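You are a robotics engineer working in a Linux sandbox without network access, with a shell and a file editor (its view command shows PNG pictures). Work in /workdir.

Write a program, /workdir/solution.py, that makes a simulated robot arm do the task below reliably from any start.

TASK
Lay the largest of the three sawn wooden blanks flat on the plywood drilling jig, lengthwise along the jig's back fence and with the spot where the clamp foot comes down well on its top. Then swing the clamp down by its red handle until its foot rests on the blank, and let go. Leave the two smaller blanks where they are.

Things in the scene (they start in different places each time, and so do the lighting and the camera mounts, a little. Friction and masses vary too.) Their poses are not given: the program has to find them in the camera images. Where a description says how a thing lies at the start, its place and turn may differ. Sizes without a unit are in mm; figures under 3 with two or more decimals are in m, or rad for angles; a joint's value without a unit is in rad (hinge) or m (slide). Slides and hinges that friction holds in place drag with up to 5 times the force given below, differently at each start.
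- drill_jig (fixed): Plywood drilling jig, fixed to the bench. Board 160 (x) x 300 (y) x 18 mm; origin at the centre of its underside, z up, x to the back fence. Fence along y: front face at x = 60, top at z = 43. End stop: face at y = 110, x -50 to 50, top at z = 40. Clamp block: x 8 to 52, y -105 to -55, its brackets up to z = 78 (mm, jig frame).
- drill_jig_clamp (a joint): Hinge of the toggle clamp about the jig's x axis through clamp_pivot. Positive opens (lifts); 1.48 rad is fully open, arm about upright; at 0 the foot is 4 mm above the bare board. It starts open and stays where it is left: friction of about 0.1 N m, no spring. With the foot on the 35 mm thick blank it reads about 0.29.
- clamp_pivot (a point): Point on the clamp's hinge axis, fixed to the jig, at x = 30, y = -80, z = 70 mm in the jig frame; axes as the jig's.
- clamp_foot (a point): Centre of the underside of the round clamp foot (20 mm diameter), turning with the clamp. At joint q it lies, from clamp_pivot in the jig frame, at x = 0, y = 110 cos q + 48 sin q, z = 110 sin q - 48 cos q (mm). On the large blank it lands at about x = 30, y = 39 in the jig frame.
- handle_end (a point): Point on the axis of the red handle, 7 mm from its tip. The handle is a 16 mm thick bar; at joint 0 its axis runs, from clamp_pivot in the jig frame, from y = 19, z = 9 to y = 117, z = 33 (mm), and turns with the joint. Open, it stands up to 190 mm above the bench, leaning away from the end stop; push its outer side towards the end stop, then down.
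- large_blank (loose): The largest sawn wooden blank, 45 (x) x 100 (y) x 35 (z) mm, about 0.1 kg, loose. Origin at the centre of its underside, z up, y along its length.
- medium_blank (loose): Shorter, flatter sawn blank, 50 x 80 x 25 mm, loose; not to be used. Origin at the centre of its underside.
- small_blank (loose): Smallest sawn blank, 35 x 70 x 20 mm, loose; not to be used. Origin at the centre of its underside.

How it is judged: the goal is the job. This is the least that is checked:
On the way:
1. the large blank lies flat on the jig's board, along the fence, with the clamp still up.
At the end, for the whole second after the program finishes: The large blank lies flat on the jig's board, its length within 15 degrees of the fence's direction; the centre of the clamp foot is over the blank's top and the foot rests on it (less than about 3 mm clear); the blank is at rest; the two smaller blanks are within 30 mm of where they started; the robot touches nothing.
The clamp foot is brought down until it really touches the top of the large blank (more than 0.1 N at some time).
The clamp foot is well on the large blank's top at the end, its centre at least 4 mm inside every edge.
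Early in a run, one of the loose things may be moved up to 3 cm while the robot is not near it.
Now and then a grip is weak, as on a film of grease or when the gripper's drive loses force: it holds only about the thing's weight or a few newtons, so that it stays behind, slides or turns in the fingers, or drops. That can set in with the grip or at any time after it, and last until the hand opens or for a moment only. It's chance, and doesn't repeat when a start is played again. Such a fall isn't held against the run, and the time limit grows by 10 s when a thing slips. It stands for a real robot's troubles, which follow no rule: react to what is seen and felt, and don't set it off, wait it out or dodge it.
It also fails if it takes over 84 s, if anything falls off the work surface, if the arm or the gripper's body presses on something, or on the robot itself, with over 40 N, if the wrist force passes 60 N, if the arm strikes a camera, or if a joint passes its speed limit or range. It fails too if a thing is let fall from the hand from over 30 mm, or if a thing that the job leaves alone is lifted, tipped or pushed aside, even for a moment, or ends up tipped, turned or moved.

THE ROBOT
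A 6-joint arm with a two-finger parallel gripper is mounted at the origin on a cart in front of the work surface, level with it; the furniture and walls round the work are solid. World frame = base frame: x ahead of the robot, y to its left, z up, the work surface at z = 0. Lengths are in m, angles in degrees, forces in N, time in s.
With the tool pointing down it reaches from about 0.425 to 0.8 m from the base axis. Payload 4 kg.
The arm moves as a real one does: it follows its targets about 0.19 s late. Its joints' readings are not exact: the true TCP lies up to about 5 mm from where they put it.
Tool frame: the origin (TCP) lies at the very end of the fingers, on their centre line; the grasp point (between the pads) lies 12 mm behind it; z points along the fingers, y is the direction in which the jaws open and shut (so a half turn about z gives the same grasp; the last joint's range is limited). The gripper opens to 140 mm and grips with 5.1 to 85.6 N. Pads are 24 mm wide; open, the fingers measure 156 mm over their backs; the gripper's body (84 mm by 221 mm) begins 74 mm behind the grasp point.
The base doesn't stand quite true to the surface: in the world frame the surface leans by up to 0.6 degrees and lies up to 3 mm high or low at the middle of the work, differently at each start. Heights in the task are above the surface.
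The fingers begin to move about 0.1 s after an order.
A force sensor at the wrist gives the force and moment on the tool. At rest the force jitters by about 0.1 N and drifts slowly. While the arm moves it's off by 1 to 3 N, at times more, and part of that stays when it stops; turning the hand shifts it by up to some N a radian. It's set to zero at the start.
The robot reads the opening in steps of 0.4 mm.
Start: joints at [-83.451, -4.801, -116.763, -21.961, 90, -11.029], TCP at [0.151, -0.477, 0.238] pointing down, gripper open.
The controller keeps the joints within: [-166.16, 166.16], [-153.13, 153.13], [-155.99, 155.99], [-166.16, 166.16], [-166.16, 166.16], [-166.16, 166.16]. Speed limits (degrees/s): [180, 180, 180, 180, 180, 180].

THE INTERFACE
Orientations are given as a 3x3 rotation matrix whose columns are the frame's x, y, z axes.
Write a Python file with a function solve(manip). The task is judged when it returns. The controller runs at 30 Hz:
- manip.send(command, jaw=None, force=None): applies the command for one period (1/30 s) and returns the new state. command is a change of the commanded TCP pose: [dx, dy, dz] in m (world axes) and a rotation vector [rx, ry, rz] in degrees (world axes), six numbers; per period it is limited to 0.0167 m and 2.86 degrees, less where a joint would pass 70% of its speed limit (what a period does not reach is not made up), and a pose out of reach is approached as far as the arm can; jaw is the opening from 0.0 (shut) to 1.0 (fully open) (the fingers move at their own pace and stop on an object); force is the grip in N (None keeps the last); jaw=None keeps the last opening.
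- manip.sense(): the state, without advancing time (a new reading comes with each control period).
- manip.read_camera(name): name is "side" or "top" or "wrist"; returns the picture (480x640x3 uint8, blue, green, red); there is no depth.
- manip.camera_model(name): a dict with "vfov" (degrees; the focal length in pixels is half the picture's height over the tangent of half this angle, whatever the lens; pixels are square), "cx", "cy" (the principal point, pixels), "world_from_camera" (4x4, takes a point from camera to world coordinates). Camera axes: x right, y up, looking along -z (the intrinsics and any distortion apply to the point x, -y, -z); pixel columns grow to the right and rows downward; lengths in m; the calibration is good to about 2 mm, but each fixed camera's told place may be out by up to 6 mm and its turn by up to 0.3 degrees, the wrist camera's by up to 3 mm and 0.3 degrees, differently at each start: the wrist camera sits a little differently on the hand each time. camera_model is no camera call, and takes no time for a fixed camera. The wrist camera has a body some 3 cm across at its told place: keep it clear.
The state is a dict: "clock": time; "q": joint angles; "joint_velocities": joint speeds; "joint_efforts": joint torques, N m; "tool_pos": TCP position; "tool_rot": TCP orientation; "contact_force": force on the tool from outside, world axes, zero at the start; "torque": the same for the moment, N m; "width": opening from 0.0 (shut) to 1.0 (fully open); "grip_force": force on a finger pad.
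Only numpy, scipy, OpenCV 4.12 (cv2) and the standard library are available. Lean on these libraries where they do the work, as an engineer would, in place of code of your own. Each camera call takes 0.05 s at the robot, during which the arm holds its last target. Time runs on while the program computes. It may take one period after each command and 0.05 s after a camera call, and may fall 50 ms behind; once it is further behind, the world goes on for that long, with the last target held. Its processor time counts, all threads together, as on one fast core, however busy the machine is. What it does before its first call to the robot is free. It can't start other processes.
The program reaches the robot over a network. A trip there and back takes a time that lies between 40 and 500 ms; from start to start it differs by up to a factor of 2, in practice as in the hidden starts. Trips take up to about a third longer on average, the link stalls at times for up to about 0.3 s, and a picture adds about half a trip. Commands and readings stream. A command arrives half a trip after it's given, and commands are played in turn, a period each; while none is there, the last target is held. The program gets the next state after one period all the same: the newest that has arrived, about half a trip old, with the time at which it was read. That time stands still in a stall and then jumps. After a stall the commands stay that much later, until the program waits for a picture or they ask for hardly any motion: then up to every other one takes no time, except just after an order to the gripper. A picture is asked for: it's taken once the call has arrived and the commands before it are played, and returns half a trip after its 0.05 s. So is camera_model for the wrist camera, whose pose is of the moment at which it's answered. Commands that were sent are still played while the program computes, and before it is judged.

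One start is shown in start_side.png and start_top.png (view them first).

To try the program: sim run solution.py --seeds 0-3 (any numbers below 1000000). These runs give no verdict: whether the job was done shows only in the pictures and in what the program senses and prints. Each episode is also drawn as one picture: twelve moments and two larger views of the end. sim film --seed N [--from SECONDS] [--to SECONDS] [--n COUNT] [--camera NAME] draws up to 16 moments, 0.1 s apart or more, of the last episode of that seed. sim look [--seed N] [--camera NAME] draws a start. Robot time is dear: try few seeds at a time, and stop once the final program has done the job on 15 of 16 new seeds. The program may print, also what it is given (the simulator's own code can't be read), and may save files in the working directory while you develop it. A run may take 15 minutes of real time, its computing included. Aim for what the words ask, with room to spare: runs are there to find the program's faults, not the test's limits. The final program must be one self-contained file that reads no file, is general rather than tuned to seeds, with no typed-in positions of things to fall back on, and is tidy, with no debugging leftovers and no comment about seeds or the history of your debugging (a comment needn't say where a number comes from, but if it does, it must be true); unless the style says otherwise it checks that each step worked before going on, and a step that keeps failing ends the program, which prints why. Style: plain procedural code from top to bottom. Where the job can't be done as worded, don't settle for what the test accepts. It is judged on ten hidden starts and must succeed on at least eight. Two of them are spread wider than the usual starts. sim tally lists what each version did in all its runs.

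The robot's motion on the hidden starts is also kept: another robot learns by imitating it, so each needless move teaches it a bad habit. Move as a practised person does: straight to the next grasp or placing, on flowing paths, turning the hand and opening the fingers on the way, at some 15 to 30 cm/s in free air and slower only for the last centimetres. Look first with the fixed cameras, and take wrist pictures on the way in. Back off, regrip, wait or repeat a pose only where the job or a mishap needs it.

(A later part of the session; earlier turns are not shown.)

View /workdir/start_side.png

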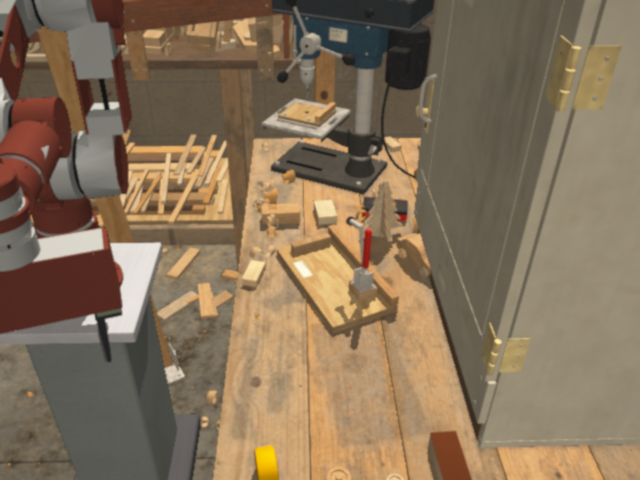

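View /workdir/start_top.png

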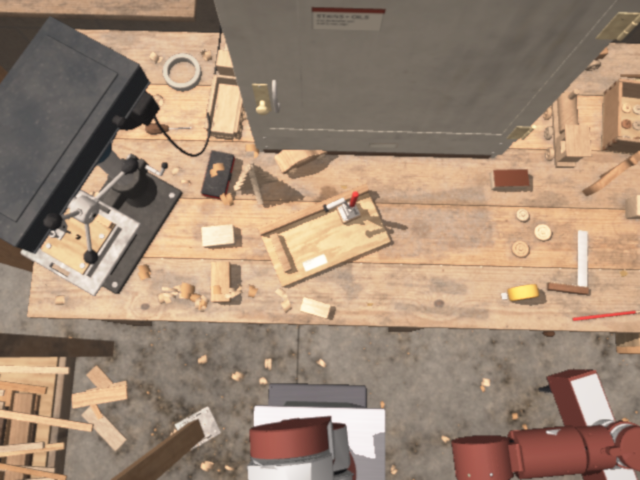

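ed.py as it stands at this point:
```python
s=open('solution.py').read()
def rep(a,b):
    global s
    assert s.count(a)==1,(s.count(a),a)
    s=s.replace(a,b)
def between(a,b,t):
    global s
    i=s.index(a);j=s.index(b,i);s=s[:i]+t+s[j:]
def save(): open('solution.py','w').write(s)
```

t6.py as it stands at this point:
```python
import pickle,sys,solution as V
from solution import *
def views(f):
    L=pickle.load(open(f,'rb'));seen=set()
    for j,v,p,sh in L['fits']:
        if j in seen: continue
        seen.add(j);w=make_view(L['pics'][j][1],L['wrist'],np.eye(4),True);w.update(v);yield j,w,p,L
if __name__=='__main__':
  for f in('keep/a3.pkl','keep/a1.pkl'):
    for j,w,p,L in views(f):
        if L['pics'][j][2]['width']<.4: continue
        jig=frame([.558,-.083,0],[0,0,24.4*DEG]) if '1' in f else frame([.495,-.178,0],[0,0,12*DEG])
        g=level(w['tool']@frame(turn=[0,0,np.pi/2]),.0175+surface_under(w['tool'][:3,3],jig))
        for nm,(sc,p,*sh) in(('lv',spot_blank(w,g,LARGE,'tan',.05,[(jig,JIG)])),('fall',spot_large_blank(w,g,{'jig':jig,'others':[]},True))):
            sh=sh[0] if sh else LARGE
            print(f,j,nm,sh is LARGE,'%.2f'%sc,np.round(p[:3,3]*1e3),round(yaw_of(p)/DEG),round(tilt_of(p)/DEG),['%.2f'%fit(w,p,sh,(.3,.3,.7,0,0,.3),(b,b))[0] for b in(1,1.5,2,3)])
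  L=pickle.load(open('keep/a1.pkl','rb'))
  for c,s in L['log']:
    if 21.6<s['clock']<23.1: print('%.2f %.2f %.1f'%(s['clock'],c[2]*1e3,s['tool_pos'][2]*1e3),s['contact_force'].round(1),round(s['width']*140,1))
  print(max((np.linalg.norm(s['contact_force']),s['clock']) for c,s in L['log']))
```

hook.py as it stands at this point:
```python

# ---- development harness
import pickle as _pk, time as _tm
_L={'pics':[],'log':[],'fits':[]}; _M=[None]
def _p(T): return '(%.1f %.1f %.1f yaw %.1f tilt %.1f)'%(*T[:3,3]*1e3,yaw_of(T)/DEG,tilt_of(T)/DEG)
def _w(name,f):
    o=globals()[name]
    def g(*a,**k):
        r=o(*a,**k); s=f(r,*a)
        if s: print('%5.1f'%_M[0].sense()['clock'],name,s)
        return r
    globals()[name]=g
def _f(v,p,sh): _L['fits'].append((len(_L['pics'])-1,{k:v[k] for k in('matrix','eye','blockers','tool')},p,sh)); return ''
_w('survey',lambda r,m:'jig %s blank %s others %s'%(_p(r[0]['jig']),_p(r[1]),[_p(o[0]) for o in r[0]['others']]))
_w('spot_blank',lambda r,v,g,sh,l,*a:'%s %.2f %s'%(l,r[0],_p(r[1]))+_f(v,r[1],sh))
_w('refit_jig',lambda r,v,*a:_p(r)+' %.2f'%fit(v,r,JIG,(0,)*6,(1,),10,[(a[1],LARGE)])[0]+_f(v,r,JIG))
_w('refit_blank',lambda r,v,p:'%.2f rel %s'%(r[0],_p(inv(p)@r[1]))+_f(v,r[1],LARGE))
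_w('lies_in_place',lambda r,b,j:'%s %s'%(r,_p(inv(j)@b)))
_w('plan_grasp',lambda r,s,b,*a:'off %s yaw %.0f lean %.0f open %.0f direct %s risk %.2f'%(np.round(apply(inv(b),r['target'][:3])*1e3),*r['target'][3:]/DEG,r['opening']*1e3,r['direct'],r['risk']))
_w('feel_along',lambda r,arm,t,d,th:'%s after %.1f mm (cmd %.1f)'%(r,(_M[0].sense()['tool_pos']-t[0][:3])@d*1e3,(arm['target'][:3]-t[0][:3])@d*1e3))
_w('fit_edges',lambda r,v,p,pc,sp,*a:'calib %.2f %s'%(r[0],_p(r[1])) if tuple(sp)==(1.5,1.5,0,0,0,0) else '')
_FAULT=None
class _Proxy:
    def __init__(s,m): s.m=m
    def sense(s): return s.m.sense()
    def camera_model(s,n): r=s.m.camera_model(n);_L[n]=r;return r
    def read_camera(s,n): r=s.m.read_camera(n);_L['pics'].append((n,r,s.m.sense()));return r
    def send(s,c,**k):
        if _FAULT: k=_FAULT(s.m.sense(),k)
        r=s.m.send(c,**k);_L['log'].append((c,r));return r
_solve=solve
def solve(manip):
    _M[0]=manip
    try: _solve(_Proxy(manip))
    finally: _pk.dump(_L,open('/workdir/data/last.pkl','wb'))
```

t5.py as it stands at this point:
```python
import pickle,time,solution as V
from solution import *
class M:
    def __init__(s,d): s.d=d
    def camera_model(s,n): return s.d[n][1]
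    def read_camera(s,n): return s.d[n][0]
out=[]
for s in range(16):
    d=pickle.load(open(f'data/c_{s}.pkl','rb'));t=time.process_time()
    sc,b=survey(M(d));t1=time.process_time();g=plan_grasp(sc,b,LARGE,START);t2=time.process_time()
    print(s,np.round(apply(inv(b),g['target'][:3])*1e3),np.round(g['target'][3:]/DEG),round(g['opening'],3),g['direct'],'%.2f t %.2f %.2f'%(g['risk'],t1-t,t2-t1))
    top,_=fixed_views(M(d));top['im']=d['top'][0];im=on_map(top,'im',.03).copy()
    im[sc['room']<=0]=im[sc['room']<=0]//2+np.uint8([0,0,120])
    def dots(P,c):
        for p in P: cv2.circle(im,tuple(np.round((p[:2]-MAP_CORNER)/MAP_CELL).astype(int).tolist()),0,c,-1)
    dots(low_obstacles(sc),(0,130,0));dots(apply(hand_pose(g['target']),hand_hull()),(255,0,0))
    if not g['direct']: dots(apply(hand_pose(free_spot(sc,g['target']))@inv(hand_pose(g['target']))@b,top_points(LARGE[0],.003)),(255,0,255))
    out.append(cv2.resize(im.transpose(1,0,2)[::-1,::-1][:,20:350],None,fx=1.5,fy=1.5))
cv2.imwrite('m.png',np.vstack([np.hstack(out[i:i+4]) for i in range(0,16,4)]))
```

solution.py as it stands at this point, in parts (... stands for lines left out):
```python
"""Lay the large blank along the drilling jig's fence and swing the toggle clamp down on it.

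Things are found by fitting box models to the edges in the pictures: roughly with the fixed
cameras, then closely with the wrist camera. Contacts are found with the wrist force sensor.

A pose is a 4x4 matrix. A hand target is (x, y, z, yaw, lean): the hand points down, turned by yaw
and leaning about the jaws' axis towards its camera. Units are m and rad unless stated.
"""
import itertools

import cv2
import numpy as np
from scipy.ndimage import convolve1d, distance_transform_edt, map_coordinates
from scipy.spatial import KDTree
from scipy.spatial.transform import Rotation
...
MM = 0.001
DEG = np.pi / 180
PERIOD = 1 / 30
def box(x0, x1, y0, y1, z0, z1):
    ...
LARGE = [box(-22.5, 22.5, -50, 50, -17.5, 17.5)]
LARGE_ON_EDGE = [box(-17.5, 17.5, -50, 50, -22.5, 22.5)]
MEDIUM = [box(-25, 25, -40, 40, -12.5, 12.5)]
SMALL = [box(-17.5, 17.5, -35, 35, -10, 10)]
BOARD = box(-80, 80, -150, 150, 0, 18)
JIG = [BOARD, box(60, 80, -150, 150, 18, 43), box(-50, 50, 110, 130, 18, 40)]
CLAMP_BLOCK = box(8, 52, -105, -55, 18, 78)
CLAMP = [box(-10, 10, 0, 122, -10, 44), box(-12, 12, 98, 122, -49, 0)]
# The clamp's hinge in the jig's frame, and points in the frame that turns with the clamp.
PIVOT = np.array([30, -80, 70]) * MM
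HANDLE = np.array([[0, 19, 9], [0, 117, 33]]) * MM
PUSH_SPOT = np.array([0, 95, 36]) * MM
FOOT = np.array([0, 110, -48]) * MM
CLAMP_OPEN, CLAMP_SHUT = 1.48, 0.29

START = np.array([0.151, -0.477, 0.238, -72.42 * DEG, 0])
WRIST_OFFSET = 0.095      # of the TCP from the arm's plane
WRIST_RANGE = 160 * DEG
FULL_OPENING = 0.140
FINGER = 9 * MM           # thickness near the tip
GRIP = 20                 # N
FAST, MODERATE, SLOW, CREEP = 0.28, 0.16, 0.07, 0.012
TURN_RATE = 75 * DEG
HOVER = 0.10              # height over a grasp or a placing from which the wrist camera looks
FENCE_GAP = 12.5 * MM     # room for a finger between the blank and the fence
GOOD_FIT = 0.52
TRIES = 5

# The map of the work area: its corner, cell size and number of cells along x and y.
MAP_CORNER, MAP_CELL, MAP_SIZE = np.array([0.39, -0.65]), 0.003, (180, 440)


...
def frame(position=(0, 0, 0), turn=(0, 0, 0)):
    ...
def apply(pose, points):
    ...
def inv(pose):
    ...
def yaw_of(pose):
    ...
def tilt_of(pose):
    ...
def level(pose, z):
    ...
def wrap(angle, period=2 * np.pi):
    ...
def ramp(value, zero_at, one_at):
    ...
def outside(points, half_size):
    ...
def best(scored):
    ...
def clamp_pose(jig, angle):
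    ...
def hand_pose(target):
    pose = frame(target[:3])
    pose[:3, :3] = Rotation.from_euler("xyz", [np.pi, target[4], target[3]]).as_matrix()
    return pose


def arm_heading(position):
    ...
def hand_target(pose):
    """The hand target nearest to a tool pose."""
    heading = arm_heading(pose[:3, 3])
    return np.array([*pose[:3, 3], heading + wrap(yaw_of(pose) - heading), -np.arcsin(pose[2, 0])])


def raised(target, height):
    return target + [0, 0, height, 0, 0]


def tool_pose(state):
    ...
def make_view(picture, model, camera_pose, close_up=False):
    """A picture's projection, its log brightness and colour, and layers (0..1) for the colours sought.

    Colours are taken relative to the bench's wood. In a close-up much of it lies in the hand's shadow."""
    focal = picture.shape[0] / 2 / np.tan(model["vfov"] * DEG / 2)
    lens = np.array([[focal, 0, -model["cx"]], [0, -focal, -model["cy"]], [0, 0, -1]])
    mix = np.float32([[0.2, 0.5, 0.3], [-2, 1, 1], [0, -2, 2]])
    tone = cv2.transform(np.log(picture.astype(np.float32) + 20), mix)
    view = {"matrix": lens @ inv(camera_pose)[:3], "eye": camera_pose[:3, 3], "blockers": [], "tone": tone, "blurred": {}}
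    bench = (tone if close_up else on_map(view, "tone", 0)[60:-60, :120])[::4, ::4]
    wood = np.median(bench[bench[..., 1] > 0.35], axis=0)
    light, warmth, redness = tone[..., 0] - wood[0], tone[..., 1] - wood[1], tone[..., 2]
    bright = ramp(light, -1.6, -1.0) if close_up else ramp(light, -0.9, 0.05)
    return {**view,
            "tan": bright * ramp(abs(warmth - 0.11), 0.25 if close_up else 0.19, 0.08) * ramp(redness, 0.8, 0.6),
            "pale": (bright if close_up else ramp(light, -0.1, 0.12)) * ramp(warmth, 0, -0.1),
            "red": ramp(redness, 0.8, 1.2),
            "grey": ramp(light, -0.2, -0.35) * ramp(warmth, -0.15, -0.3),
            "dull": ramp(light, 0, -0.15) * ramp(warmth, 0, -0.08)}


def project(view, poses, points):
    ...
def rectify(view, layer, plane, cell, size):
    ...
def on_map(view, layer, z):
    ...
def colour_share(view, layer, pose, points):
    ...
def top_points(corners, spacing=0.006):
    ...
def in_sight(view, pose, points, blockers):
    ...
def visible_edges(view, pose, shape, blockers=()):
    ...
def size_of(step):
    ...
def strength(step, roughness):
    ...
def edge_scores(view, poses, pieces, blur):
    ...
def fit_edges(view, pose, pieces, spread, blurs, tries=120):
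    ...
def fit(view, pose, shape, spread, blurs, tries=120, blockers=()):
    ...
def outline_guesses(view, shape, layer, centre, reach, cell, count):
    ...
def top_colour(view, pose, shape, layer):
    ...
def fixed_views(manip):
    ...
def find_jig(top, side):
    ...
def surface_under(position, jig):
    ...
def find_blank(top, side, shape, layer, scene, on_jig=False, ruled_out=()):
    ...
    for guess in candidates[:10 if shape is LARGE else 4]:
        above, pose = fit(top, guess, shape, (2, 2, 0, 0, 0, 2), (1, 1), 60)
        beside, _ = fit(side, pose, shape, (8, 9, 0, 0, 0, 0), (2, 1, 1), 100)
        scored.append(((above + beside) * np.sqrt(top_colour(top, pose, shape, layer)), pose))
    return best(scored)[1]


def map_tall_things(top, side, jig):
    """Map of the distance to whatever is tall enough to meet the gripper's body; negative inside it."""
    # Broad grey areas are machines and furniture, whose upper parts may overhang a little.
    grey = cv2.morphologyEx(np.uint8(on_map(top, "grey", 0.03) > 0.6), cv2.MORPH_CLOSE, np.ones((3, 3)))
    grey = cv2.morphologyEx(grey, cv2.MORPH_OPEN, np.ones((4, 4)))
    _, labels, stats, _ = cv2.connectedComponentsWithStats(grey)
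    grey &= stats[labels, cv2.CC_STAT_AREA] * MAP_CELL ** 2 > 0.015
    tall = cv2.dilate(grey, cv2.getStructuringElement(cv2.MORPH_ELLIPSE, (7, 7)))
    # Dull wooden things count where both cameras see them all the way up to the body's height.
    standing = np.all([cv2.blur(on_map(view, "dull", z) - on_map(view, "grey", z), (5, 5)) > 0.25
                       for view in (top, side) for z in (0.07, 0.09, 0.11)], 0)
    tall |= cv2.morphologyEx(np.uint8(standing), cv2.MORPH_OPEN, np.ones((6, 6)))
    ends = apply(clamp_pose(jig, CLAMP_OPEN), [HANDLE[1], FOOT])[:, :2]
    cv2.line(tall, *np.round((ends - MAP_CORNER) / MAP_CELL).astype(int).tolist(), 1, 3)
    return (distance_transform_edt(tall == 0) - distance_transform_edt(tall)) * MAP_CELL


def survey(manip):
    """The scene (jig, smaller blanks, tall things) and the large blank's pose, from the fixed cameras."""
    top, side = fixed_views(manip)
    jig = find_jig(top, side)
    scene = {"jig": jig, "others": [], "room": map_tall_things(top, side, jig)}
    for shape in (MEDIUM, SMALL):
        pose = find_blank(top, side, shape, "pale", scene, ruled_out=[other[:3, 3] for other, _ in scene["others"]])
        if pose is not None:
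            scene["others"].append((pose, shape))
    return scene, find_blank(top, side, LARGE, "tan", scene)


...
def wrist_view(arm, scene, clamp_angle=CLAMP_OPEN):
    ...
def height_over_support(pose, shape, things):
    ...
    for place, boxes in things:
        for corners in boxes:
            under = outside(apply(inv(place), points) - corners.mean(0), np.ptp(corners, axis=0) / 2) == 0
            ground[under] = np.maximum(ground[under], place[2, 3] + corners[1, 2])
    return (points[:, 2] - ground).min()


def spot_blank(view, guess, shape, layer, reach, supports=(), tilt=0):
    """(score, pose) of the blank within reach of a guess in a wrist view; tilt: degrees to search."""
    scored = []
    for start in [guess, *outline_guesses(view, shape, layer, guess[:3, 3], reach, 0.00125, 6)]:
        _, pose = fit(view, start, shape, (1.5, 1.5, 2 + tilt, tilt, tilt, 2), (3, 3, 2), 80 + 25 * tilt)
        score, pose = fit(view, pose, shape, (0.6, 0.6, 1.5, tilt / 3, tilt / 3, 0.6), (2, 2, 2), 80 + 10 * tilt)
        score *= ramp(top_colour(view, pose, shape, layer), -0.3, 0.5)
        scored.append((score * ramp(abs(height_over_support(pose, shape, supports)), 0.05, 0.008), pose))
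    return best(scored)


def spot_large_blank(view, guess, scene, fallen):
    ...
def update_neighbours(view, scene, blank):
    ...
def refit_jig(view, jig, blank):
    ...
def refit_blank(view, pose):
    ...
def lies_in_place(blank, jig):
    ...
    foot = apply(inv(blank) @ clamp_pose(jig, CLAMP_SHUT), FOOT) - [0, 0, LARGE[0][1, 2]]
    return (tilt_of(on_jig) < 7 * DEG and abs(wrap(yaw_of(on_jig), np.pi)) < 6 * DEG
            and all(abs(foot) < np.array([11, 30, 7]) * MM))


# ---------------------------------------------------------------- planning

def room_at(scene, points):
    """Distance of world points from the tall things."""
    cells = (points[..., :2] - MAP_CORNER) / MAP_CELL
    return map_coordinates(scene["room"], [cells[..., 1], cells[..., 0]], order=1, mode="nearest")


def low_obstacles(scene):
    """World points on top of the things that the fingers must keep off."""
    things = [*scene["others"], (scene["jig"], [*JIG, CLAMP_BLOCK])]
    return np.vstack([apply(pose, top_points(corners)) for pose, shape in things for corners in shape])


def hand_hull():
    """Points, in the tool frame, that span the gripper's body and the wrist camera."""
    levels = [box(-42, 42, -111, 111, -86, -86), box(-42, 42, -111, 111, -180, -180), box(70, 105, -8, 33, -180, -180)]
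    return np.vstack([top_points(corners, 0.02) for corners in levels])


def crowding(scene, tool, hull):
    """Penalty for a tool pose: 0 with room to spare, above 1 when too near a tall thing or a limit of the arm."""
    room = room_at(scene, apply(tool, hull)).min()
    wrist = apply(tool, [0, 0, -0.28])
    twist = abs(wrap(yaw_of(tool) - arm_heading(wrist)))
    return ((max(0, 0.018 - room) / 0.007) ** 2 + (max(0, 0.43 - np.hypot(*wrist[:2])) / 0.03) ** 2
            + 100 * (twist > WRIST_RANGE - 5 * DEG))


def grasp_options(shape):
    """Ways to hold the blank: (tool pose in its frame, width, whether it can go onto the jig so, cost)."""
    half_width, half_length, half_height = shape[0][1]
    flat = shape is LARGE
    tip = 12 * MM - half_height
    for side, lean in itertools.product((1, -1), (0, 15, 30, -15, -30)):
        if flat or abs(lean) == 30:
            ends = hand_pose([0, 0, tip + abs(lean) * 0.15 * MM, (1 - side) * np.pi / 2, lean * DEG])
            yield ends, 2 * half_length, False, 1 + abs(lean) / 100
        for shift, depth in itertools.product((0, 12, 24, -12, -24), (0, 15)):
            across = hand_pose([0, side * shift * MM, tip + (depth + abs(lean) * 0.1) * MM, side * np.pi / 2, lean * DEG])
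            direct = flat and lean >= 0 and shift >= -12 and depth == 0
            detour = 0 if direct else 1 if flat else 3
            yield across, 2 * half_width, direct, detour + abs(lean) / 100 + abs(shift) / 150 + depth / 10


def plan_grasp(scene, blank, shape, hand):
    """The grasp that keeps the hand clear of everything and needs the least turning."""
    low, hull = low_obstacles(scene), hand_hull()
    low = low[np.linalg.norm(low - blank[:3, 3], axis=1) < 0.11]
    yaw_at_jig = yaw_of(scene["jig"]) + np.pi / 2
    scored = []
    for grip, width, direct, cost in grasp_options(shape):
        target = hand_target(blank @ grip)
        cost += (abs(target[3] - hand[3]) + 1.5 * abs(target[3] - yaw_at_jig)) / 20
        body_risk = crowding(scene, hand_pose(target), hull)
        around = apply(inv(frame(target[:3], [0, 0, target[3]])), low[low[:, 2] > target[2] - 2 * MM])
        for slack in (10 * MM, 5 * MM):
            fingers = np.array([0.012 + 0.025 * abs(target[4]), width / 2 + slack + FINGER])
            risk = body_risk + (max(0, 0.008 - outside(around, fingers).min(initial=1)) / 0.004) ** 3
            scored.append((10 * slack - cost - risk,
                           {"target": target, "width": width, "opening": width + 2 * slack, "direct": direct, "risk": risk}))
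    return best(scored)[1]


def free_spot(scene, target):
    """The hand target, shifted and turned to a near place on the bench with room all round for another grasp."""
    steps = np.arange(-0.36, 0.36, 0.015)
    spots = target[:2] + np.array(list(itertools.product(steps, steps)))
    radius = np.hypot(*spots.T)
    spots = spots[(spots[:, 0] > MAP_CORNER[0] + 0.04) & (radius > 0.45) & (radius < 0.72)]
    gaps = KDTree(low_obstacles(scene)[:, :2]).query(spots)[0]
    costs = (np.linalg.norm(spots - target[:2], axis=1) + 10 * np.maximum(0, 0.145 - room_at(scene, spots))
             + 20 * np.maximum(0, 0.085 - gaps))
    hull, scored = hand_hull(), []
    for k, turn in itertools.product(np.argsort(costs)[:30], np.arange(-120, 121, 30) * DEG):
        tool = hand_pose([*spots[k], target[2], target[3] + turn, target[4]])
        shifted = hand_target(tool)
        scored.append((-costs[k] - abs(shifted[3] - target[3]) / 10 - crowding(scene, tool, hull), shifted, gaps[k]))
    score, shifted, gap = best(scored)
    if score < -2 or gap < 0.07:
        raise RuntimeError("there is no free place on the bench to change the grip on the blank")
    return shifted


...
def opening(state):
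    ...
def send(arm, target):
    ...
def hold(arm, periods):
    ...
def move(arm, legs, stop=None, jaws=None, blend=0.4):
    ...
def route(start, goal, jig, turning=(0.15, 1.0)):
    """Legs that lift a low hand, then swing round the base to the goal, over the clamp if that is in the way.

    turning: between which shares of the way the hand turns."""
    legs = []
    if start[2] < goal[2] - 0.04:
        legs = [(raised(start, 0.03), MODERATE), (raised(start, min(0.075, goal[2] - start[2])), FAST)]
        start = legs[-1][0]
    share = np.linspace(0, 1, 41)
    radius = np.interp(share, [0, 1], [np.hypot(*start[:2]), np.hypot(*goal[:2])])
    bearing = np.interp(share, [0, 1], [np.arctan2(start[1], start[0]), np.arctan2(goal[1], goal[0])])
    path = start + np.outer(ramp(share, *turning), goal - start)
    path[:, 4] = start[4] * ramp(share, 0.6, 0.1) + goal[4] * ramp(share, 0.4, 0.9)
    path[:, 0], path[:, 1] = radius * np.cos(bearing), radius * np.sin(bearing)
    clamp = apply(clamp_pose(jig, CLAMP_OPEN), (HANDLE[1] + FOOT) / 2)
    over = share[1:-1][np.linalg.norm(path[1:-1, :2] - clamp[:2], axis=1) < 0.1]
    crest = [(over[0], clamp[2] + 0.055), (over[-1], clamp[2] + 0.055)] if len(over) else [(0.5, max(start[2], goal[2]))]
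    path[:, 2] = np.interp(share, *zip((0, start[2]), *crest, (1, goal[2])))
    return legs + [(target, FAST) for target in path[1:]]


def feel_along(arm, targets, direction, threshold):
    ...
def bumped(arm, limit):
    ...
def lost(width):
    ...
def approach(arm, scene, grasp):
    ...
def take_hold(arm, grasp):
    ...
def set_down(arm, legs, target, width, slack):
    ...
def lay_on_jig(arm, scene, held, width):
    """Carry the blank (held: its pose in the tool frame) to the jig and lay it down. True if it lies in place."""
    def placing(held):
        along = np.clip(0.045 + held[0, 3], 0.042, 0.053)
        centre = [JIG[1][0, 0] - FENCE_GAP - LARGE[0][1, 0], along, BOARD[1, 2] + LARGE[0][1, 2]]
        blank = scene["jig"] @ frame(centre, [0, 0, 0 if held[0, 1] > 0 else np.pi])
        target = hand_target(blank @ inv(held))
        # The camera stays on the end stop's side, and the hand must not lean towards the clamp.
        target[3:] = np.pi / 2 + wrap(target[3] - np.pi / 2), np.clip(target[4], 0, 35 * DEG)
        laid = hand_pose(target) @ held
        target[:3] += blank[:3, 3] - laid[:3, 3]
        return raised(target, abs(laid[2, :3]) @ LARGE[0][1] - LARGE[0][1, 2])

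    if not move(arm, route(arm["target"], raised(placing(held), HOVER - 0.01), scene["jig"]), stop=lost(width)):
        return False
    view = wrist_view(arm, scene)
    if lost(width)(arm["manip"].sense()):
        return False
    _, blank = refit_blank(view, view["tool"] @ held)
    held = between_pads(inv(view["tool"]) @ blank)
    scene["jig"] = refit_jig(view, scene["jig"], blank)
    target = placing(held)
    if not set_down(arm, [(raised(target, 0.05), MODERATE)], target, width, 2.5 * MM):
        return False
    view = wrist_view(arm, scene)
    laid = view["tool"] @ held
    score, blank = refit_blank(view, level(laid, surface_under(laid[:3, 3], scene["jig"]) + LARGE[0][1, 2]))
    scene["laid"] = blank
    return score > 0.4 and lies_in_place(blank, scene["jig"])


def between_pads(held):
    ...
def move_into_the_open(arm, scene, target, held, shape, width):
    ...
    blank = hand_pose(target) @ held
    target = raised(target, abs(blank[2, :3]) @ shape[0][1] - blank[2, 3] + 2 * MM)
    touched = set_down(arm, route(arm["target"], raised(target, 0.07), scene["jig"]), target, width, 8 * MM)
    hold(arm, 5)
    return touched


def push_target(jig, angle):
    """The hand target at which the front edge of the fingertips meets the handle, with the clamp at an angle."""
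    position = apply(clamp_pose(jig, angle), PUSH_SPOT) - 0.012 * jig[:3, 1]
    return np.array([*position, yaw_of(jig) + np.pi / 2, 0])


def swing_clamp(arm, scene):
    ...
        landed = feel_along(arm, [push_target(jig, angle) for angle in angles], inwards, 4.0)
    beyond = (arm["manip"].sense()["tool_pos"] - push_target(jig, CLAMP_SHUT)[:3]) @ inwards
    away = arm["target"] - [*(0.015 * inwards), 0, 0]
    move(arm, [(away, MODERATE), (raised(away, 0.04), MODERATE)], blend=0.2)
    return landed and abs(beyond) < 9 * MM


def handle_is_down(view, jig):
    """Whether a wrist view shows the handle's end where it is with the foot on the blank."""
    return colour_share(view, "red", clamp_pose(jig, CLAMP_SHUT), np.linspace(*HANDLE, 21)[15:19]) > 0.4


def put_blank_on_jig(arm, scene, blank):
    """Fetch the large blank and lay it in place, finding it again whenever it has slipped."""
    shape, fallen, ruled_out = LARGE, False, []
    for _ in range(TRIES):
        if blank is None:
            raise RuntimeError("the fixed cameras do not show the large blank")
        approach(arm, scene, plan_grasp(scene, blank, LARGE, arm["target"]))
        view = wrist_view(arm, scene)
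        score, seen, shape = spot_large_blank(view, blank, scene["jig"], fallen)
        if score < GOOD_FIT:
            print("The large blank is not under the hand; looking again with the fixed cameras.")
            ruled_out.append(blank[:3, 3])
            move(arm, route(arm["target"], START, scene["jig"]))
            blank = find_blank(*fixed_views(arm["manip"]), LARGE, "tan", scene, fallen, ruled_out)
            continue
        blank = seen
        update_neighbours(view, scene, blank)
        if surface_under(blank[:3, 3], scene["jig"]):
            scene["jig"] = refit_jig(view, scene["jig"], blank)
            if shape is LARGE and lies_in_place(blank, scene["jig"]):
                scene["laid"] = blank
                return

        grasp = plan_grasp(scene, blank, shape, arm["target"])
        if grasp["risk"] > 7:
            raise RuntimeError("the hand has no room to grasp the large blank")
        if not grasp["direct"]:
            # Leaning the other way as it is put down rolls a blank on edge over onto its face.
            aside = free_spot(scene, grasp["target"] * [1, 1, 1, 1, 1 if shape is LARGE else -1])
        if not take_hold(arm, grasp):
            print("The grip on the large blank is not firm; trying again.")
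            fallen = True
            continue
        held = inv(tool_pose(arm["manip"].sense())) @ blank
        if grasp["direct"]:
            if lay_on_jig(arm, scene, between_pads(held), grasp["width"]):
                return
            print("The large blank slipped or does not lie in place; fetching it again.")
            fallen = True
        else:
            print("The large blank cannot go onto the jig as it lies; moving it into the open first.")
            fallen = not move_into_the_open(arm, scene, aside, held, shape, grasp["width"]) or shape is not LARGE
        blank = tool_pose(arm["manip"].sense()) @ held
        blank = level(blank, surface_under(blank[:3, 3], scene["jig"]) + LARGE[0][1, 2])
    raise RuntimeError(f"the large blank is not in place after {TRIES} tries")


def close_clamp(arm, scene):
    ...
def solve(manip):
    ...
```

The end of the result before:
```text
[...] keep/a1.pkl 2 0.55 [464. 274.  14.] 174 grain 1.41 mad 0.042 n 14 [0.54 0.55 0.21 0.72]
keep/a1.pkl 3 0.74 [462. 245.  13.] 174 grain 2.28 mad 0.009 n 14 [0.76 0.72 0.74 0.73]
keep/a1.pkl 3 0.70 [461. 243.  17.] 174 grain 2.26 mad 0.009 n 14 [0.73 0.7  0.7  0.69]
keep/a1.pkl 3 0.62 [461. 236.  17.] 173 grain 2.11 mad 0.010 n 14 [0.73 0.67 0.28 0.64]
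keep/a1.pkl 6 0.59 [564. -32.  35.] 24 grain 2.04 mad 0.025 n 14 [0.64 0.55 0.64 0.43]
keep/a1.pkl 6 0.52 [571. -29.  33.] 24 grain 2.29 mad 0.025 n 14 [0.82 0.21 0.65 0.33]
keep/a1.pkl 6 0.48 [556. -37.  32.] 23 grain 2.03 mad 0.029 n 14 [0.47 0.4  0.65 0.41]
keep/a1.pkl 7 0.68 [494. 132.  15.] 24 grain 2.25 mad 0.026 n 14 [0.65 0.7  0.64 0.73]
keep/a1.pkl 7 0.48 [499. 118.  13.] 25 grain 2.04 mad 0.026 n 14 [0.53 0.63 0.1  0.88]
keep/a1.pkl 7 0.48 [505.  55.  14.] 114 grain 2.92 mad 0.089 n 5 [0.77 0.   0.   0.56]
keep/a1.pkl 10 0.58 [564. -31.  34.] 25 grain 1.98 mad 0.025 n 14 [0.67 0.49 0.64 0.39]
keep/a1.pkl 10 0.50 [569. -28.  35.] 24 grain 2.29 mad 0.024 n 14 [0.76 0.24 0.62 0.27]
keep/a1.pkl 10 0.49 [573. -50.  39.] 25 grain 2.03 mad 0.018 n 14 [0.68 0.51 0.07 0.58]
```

```bash
cd /workdir; python3 - <<'E'
from ed import *
rep('''A hand target is (x, y, z, yaw, lean): the hand points down, turned by yaw
and leaning about the jaws' axis towards its camera. Units are m and rad unless stated.''','''A hand target is (x, y, z, yaw, lean, roll): the hand points down, turned by
yaw, leaning towards its camera and rolled to the left of that. Units are m and rad unless stated.''')
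rep('-72.42 * DEG, 0])','-72.42 * DEG, 0, 0])')
rep('0.07, 0.012','0.07, 0.011')
rep('GOOD_FIT = 0.52','''BLANK_ALONG = 52 * MM     # near the end stop, so that the gripper's body passes the open clamp
GOOD_FIT = 0.5''')
rep('''
START = np''','''
# Sections through the gripper's body, which reaches out opposite the camera, and through the camera.
HAND = [box(-68, 20, -111, 111, -86, -86), box(-68, 20, -111, 111, -180, -180), box(20, 105, -8, 33, -180, -180)]
START = np''')
rep('[np.pi, target[4], target[3]]','[np.pi - target[5], target[4], target[3]]')
rep('''"""The hand target nearest to a tool pose."""''','''"""The hand target without roll that is nearest to a tool pose."""''')
rep('-np.arcsin(pose[2, 0])])','-np.arcsin(pose[2, 0]), 0])')
rep('[0, 0, height, 0, 0]','[0, 0, height, 0, 0, 0]')
between('def hand_hull','def plan_grasp','''def hand_hull():
    """Points, in the tool frame, that span the gripper's body and the wrist camera."""
    return np.vstack([top_points(corners, 0.02) for corners in HAND])


def crowding(scene, tool, hull):
    """Penalty for a tool pose: 0 with room to spare, above 1 when too near a tall thing or a limit of the arm."""
    room = room_at(scene, apply(tool, hull)).min()
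    wrist = apply(tool, [0, 0, -0.28])
    twist = abs(wrap(yaw_of(tool) - arm_heading(wrist)))
    return ((max(0, 0.018 - room) / 0.007) ** 2 + (max(0, 0.42 - np.hypot(*wrist[:2])) / 0.04) ** 2
            + 100 * (twist > WRIST_RANGE - 5 * DEG))


def rolled_clear(scene, target, most):
    """A hand target over the jig, rolled towards the robot as far as it takes to clear what stands behind the jig."""
    hull = hand_hull()
    far_end = hull[hull[:, 1] > 0.11]
    for roll in np.arange(0, most + DEG, 2 * DEG):
        target = np.array([*target[:5], roll])
        if room_at(scene, apply(hand_pose(target), far_end), "furniture").min() > 0.004:
            break
    return target


def grasp_options(shape):
    """Ways to hold the blank: (tool pose in its frame, width, whether it can go onto the jig so, cost)."""
    half_width, half_length, half_height = shape[0][1]
    flat = shape is LARGE
    for side, lean in itertools.product((1, -1), np.array([0, 8, 18, 30, -15, -30]) * DEG):
        tip = 0.012 - half_height + 0.006 * abs(lean)
        if flat or abs(lean) > 25 * DEG:
            yield hand_pose([0, 0, tip, (1 - side) * np.pi / 2, lean, 0]), 2 * half_length, False, 1 + 0.6 * abs(lean)
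        for shift, shallow in itertools.product((0, 0.012, 0.024, -0.012, -0.024), (0, 0.015)):
            across = hand_pose([0, side * shift, tip + shallow, side * np.pi / 2, lean, 0])
            # On the jig the body needs a little shift or lean, away from the open clamp.
            direct = flat and not shallow and lean >= 0 and shift + 0.086 * np.sin(lean) > 0.011
            detour = 0 if direct else 1 if flat else 3
            yield across, 2 * half_width, direct, detour + 0.6 * abs(lean) + 9 * abs(shift) + 100 * shallow


''')
rep('''def room_at(scene, points):
    """Distance of world points from the tall things."""
    cells = (points[..., :2] - MAP_CORNER) / MAP_CELL
    return map_coordinates(scene["room"], [''','''def room_at(scene, points, things="tall"):
    """Distance of world points from mapped things. The map shifts with each correction of the jig's pose."""
    cells = (points[..., :2] - scene["jig"][:2, 3] + scene["jig_on_map"] - MAP_CORNER) / MAP_CELL
    return map_coordinates(scene[things], [''')
between('def map_tall','def survey','''def map_tall_things(top, side, jig):
    """Maps of the distance (negative inside) to the furniture, and to all that the gripper's body could meet."""
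    # Broad grey areas are machines and furniture, whose upper parts may overhang a little.
    grey = cv2.morphologyEx(np.uint8(on_map(top, "grey", 0.03) > 0.5), cv2.MORPH_CLOSE, np.ones((3, 3)))
    grey = cv2.morphologyEx(grey, cv2.MORPH_OPEN, np.ones((5, 5)))
    _, labels, stats, _ = cv2.connectedComponentsWithStats(grey)
    grey &= stats[labels, cv2.CC_STAT_AREA] * MAP_CELL ** 2 > 0.015
    furniture = cv2.dilate(grey, cv2.getStructuringElement(cv2.MORPH_ELLIPSE, (7, 7)))
    # Dull wooden things count where both cameras see them all the way up to the body's height.
    standing = np.all([cv2.blur(on_map(view, "dull", z), (5, 5)) > 0.25
                       for view in (top, side) for z in (0.07, 0.09, 0.11)], 0)
    tall = furniture | cv2.morphologyEx(np.uint8(standing), cv2.MORPH_OPEN, np.ones((6, 6)))
    ends = apply(clamp_pose(jig, CLAMP_OPEN), [HANDLE[1], FOOT])[:, :2]
    cv2.line(tall, *np.round((ends - MAP_CORNER) / MAP_CELL).astype(int).tolist(), 1, 2)
    return {name: (distance_transform_edt(mask == 0) - distance_transform_edt(mask)) * MAP_CELL
            for name, mask in (("furniture", furniture), ("tall", tall))}


''')
rep('"room": map_tall_things(top, side, jig)}','"jig_on_map": jig[:2, 3], **map_tall_things(top, side, jig)}')
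rep('ramp(light, -0.2, -0.35) * ramp(warmth, -0.15, -0.3)','ramp(light, -0.1, -0.25) * ramp(warmth + 0.15 * light, -0.2, -0.34)')
rep('ramp(light, 0, -0.15) * ramp(warmth, 0, -0.08)}','ramp(light, 0, -0.15) * ramp(warmth, 0, -0.08) * ramp(warmth, -0.32, -0.17)}')
rep('target[3] + turn, target[4]])','target[3] + turn, target[4], 0])')
rep('0.145 - room_at','0.15 - room_at')
between('    share = np.linspace(0, 1, 41)','    clamp = apply(clamp_pose(jig, CLAMP_OPEN), (HANDLE','''    # The shortest line that keeps its distance from the base: a chord, or an arc between two tangents.
    share = np.linspace(0, 1, 41)
    chord = np.linspace(complex(*start[:2]), complex(*goal[:2]), 41)
    radius, bearing = abs(chord), np.angle(chord)
    least = min(0.47, radius[0], radius[-1])
    tangents = [least / np.cos(np.maximum(0, np.arccos(least / radius[end]) - abs(bearing - bearing[end])))
                for end in (0, -1)]
    radius = np.max([radius, *tangents], axis=0)
    path = start + np.outer(ramp(share, *turning), goal - start)
    path[:, 0], path[:, 1] = radius * np.cos(bearing), radius * np.sin(bearing)
    # A hand that leans far sweeps wide as it turns, so it is kept near upright in mid-way.
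    most = 10 * DEG + 25 * DEG * ramp(abs(share - 0.5), 0.12, 0.45)
    path[:-1, 4] = np.clip(path[:, 4], -most, most)[:-1]
''')
rep('''        target[3:] = np.pi / 2''','''        target[3:5] = np.pi / 2''')
rep('''        laid = hand_pose(target) @ held
        target[:3]''','''        target = rolled_clear(scene, target, 12 * DEG)
        laid = hand_pose(target) @ held
        target[:3]''')
rep('''        along = np.clip(0.045 + held[0, 3], 0.042, 0.053)
''','')
rep('LARGE[0][1, 0], along, BOARD','LARGE[0][1, 0], BLANK_ALONG, BOARD')
rep('HOVER - 0.01','HOVER')
rep('target, width, 2.5 * MM)','target, width, 2.5 * MM + 0.02 * target[5])')
rep('[1, 1, 1, 1, 1 if shape is LARGE else -1]','[1, 1, 1, 1, 1 if shape is LARGE else -1, 1]')
between('def push_target','def handle_is_down','''def push_position(jig, angle):
    """Where the TCP is when the front edge of the fingertips meets the handle, with the clamp at an angle."""
    return apply(clamp_pose(jig, angle), PUSH_SPOT) - 0.012 * jig[:3, 1]


def swing_clamp(arm, scene):
    """Go over the handle, push it round until the foot is felt to land, and back off. True if it is on the blank."""
    jig, start = scene["jig"], arm["target"]

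    def at(position):
        return rolled_clear(scene, [*position, yaw_of(jig) + np.pi / 2, 0], 44 * DEG)

    legs = [(raised(start, 0.03), MODERATE), (raised(start, max(0.03, 0.115 - start[2])), FAST)]
    for y, z, speed in ((25, 185, FAST), (-10, 220, FAST), (-115, 220, FAST), (-143, 200, MODERATE), (-141, 168, MODERATE)):
        legs.append((at(apply(jig, [PIVOT[0], y * MM, z * MM])), speed))
    nearly = CLAMP_SHUT + 0.05
    first, last = at(push_position(jig, CLAMP_OPEN)), at(push_position(jig, nearly))
    for angle, attitude in zip(np.linspace(CLAMP_OPEN, nearly, 24), np.linspace(first[3:], last[3:], 24)):
        legs.append((np.r_[push_position(jig, angle), attitude], 0.13 if angle > nearly + 0.2 else SLOW))
    landed = move(arm, legs, stop=bumped(arm, 20), jaws=(3 * MM, start[2] + 0.035))

    inwards = -clamp_pose(jig, CLAMP_SHUT + 0.24)[:3, 2]
    if landed:
        angles = np.arange(nearly, CLAMP_SHUT - 0.14, -CREEP * PERIOD / np.linalg.norm(PUSH_SPOT))
        landed = feel_along(arm, [np.r_[push_position(jig, angle), last[3:]] for angle in angles], inwards, 4.0)
    beyond = (arm["manip"].sense()["tool_pos"] - push_position(jig, CLAMP_SHUT)) @ inwards
    away = arm["target"] - [*(0.015 * inwards), 0, 0, 0]
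    move(arm, [(away, MODERATE), (raised(away, 0.04), MODERATE)], blend=0.2)
    return landed and abs(beyond) < 9 * MM


''')
rep('''def spot_blank(view''','''def blank_likeness(view, pose, shape, layer):
    """0..1: whether a close view shows the blank's edges, on all four sides of its top, and an even colour within."""
    half_size = shape[0][1]
    pieces = visible_edges(view, pose, shape)
    rim = pieces[np.isclose(pieces[..., 2], half_size[2]).all(1)]
    if len(rim) < 5:
        return 0.0
    sides = [rim[np.isclose(rim[..., axis], sign * half_size[axis]).all(1)] for axis in (0, 1) for sign in (1, -1)]
    weakest = min(edge_scores(view, pose[None], side, 2)[0] if len(side) else 0.3 for side in sides)
    top = pose @ frame(half_size * [-0.9, -0.9, 1])
    warmth = cv2.blur(rectify(view, "tone", top, MM, np.int32(1.8 * half_size[:2] / MM))[..., 1], (7, 7))
    uneven = np.median(abs(warmth - np.median(warmth)))
    score = 0.75 * edge_scores(view, pose[None], pieces, 2)[0] + 0.25 * weakest - 0.1 * ramp(uneven, 0.025, 0.06)
    return score * ramp(top_colour(view, pose, shape, layer), -0.3, 0.5)


def spot_blank(view''')
rep('''        score, pose = fit(view, pose, shape, (0.6''','''        _, pose = fit(view, pose, shape, (0.6''')
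rep('''        score *= ramp(top_colour(view, pose, shape, layer), -0.3, 0.5)
        scored.append((score * ramp(abs(height_over_support(pose, shape, supports)), 0.05, 0.008), pose))''','''        resting = ramp(abs(height_over_support(pose, shape, supports)), 0.05, 0.008)
        scored.append((resting * blank_likeness(view, pose, shape, layer), pose))''')
rep('spot_large_blank(view, blank, scene["jig"], fallen)\n        if score < GOOD_FIT:','''spot_large_blank(view, blank, scene, fallen)
        as_expected = np.linalg.norm((seen - blank)[:3, 3]) < 0.04 and abs(seen[:3, 0] @ blank[:3, 1]) < 0.1
        if score + 0.08 * as_expected < GOOD_FIT:''')
save()
E
sed -i "s/sc\['room'\]/sc['tall']/g" t5.py; sed -i "s/\*r\['target'\]\[3:\]/*r['target'][3:5]/" hook.py
sed -i "s/^    top,_=fixed/    print('   cab',[round(.39+.003*np.argmax(sc['furniture'][k]<=0),3) for k in (110,150,190)],'roll',[round(rolled_clear(sc,[*apply(sc['jig'],[.03,y,.1]),yaw_of(sc['jig'])+np.pi\/2,0],44*DEG)[5]\/DEG) for y in(-.143,0,.05)])\n    top,_=fixed/" t5.py
OMP_NUM_THREADS=1 python3 t6.py | head -18 | cut -c1-60; rm m.png; OMP_NUM_THREADS=1 python3 t5.py
```

View /workdir/m.png

```text
keep/a3.pkl 2 lv True 0.61 [566. 176.  11.] 119 0 ['0.61', '
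keep/a3.pkl 2 fall True 0.61 [566. 176.  11.] 119 0 ['0.61',
keep/a3.pkl 5 lv True 0.50 [563.  80.  21.] 89 0 ['0.51', '0
keep/a3.pkl 5 fall True 0.52 [593.  78.  20.] 89 0 ['0.51', 
keep/a3.pkl 8 lv True 0.51 [529. 386.   9.] 2 0 ['0.59', '0.
keep/a3.pkl 8 fall True 0.51 [529. 386.   9.] 2 0 ['0.59', '
keep/a3.pkl 11 lv True 0.45 [591. 365.  18.] 1 0 ['0.39', '0
keep/a3.pkl 11 fall False 0.45 [581. 365.  16.] 2 0 ['0.47',
keep/a1.pkl 2 lv True 0.63 [461. 244.  11.] 174 0 ['0.66', '
keep/a1.pkl 2 fall True 0.63 [461. 244.  11.] 174 0 ['0.66',
keep/a1.pkl 3 lv True 0.73 [462. 245.  13.] 174 0 ['0.73', '
keep/a1.pkl 3 fall True 0.73 [462. 245.  13.] 174 0 ['0.73',
keep/a1.pkl 6 lv True 0.55 [564. -32.  35.] 24 0 ['0.59', '0
keep/a1.pkl 6 fall True 0.55 [564. -32.  35.] 24 0 ['0.59', 
keep/a1.pkl 7 lv True 0.67 [494. 132.  15.] 24 0 ['0.63', '0
keep/a1.pkl 7 fall True 0.67 [494. 132.  15.] 24 0 ['0.63', 
keep/a1.pkl 10 lv True 0.53 [564. -31.  34.] 25 0 ['0.57', '
keep/a1.pkl 10 fall False 0.54 [583. -37.  43.] 25 0 ['0.55'
0 [ 0. -0. -4.] [ 54. -15.   0.] 0.12 False 0.00 t 1.52 0.03
   cab [np.float64(0.792), np.float64(0.792), np.float64(0.795)] roll [0, 0, 0]
1 [ 0. -0. -5.] [83.  8.  0.] 0.065 True 0.00 t 1.57 0.03
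   cab [np.float64(0.78), np.float64(0.783), np.float64(0.777)] roll [0, 0, 0]
2 [ 0.  0. -4.] [ 38. -15.   0.] 0.12 False 0.00 t 1.64 0.04
   cab [np.float64(0.789), np.float64(0.795), np.float64(0.792)] roll [0, 0, 0]
3 [ 0.  0. -5.] [29.  8.  0.] 0.065 True 0.00 t 1.64 0.04
   cab [np.float64(0.789), np.float64(0.789), np.float64(0.786)] roll [0, 0, 0]
4 [ 0.  0. -5.] [59.  8.  0.] 0.065 True 0.00 t 1.60 0.03
   cab [np.float64(0.774), np.float64(0.78), np.float64(0.78)] roll [0, 0, 0]
5 [ 0.  0. -5.] [114.   8.   0.] 0.065 True 0.00 t 1.69 0.04
   cab [np.float64(0.78), np.float64(0.783), np.float64(0.78)] roll [0, 0, 0]
6 [-0.  0. -5.] [24.  8.  0.] 0.065 True 0.00 t 1.49 0.03
   cab [np.float64(0.792), np.float64(0.792), np.float64(0.792)] roll [0, 0, 0]
7 [ 0. -0. -2.] [ 22. -30.   0.] 0.12 False 0.00 t 1.66 0.04
   cab [np.float64(0.786), np.float64(0.789), np.float64(0.786)] roll [0, 0, 0]
8 [ 0.  0. -5.] [84.  8.  0.] 0.065 True 0.00 t 1.63 0.04
   cab [np.float64(0.783), np.float64(0.786), np.float64(0.783)] roll [0, 0, 0]
9 [ 0.  0. -6.] [-103.   -0.    0.] 0.065 False 0.01 t 1.77 0.06
   cab [np.float64(0.795), np.float64(0.795), np.float64(0.792)] roll [28, 2, 0]
10 [ 0. -0. -5.] [-26.   8.   0.] 0.065 True 0.00 t 1.60 0.04
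   cab [np.float64(0.786), np.float64(0.789), np.float64(0.786)] roll [0, 0, 0]
11 [ -0. -12.  -6.] [30. -0.  0.] 0.065 True 0.00 t 1.51 0.03
   cab [np.float64(0.78), np.float64(0.78), np.float64(0.777)] roll [0, 0, 0]
12 [  0. -12.  -6.] [-84.  -0.   0.] 0.065 True 0.00 t 1.44 0.04
   cab [np.float64(0.789), np.float64(0.789), np.float64(0.789)] roll [0, 0, 0]
13 [ 0.  0. -5.] [64.  8.  0.] 0.065 True 0.00 t 1.70 0.04
   cab [np.float64(0.795), np.float64(0.795), np.float64(0.795)] roll [0, 0, 0]
14 [ 0. -0. -5.] [-19.   8.   0.] 0.065 True 0.00 t 1.60 0.04
   cab [np.float64(0.792), np.float64(0.792), np.float64(0.789)] roll [8, 0, 0]
15 [  0. -12.  -6.] [-6. -0.  0.] 0.065 True 0.00 t 1.74 0.03
   cab [np.float64(0.789), np.float64(0.789), np.float64(0.789)] roll [0, 0, 0]
```

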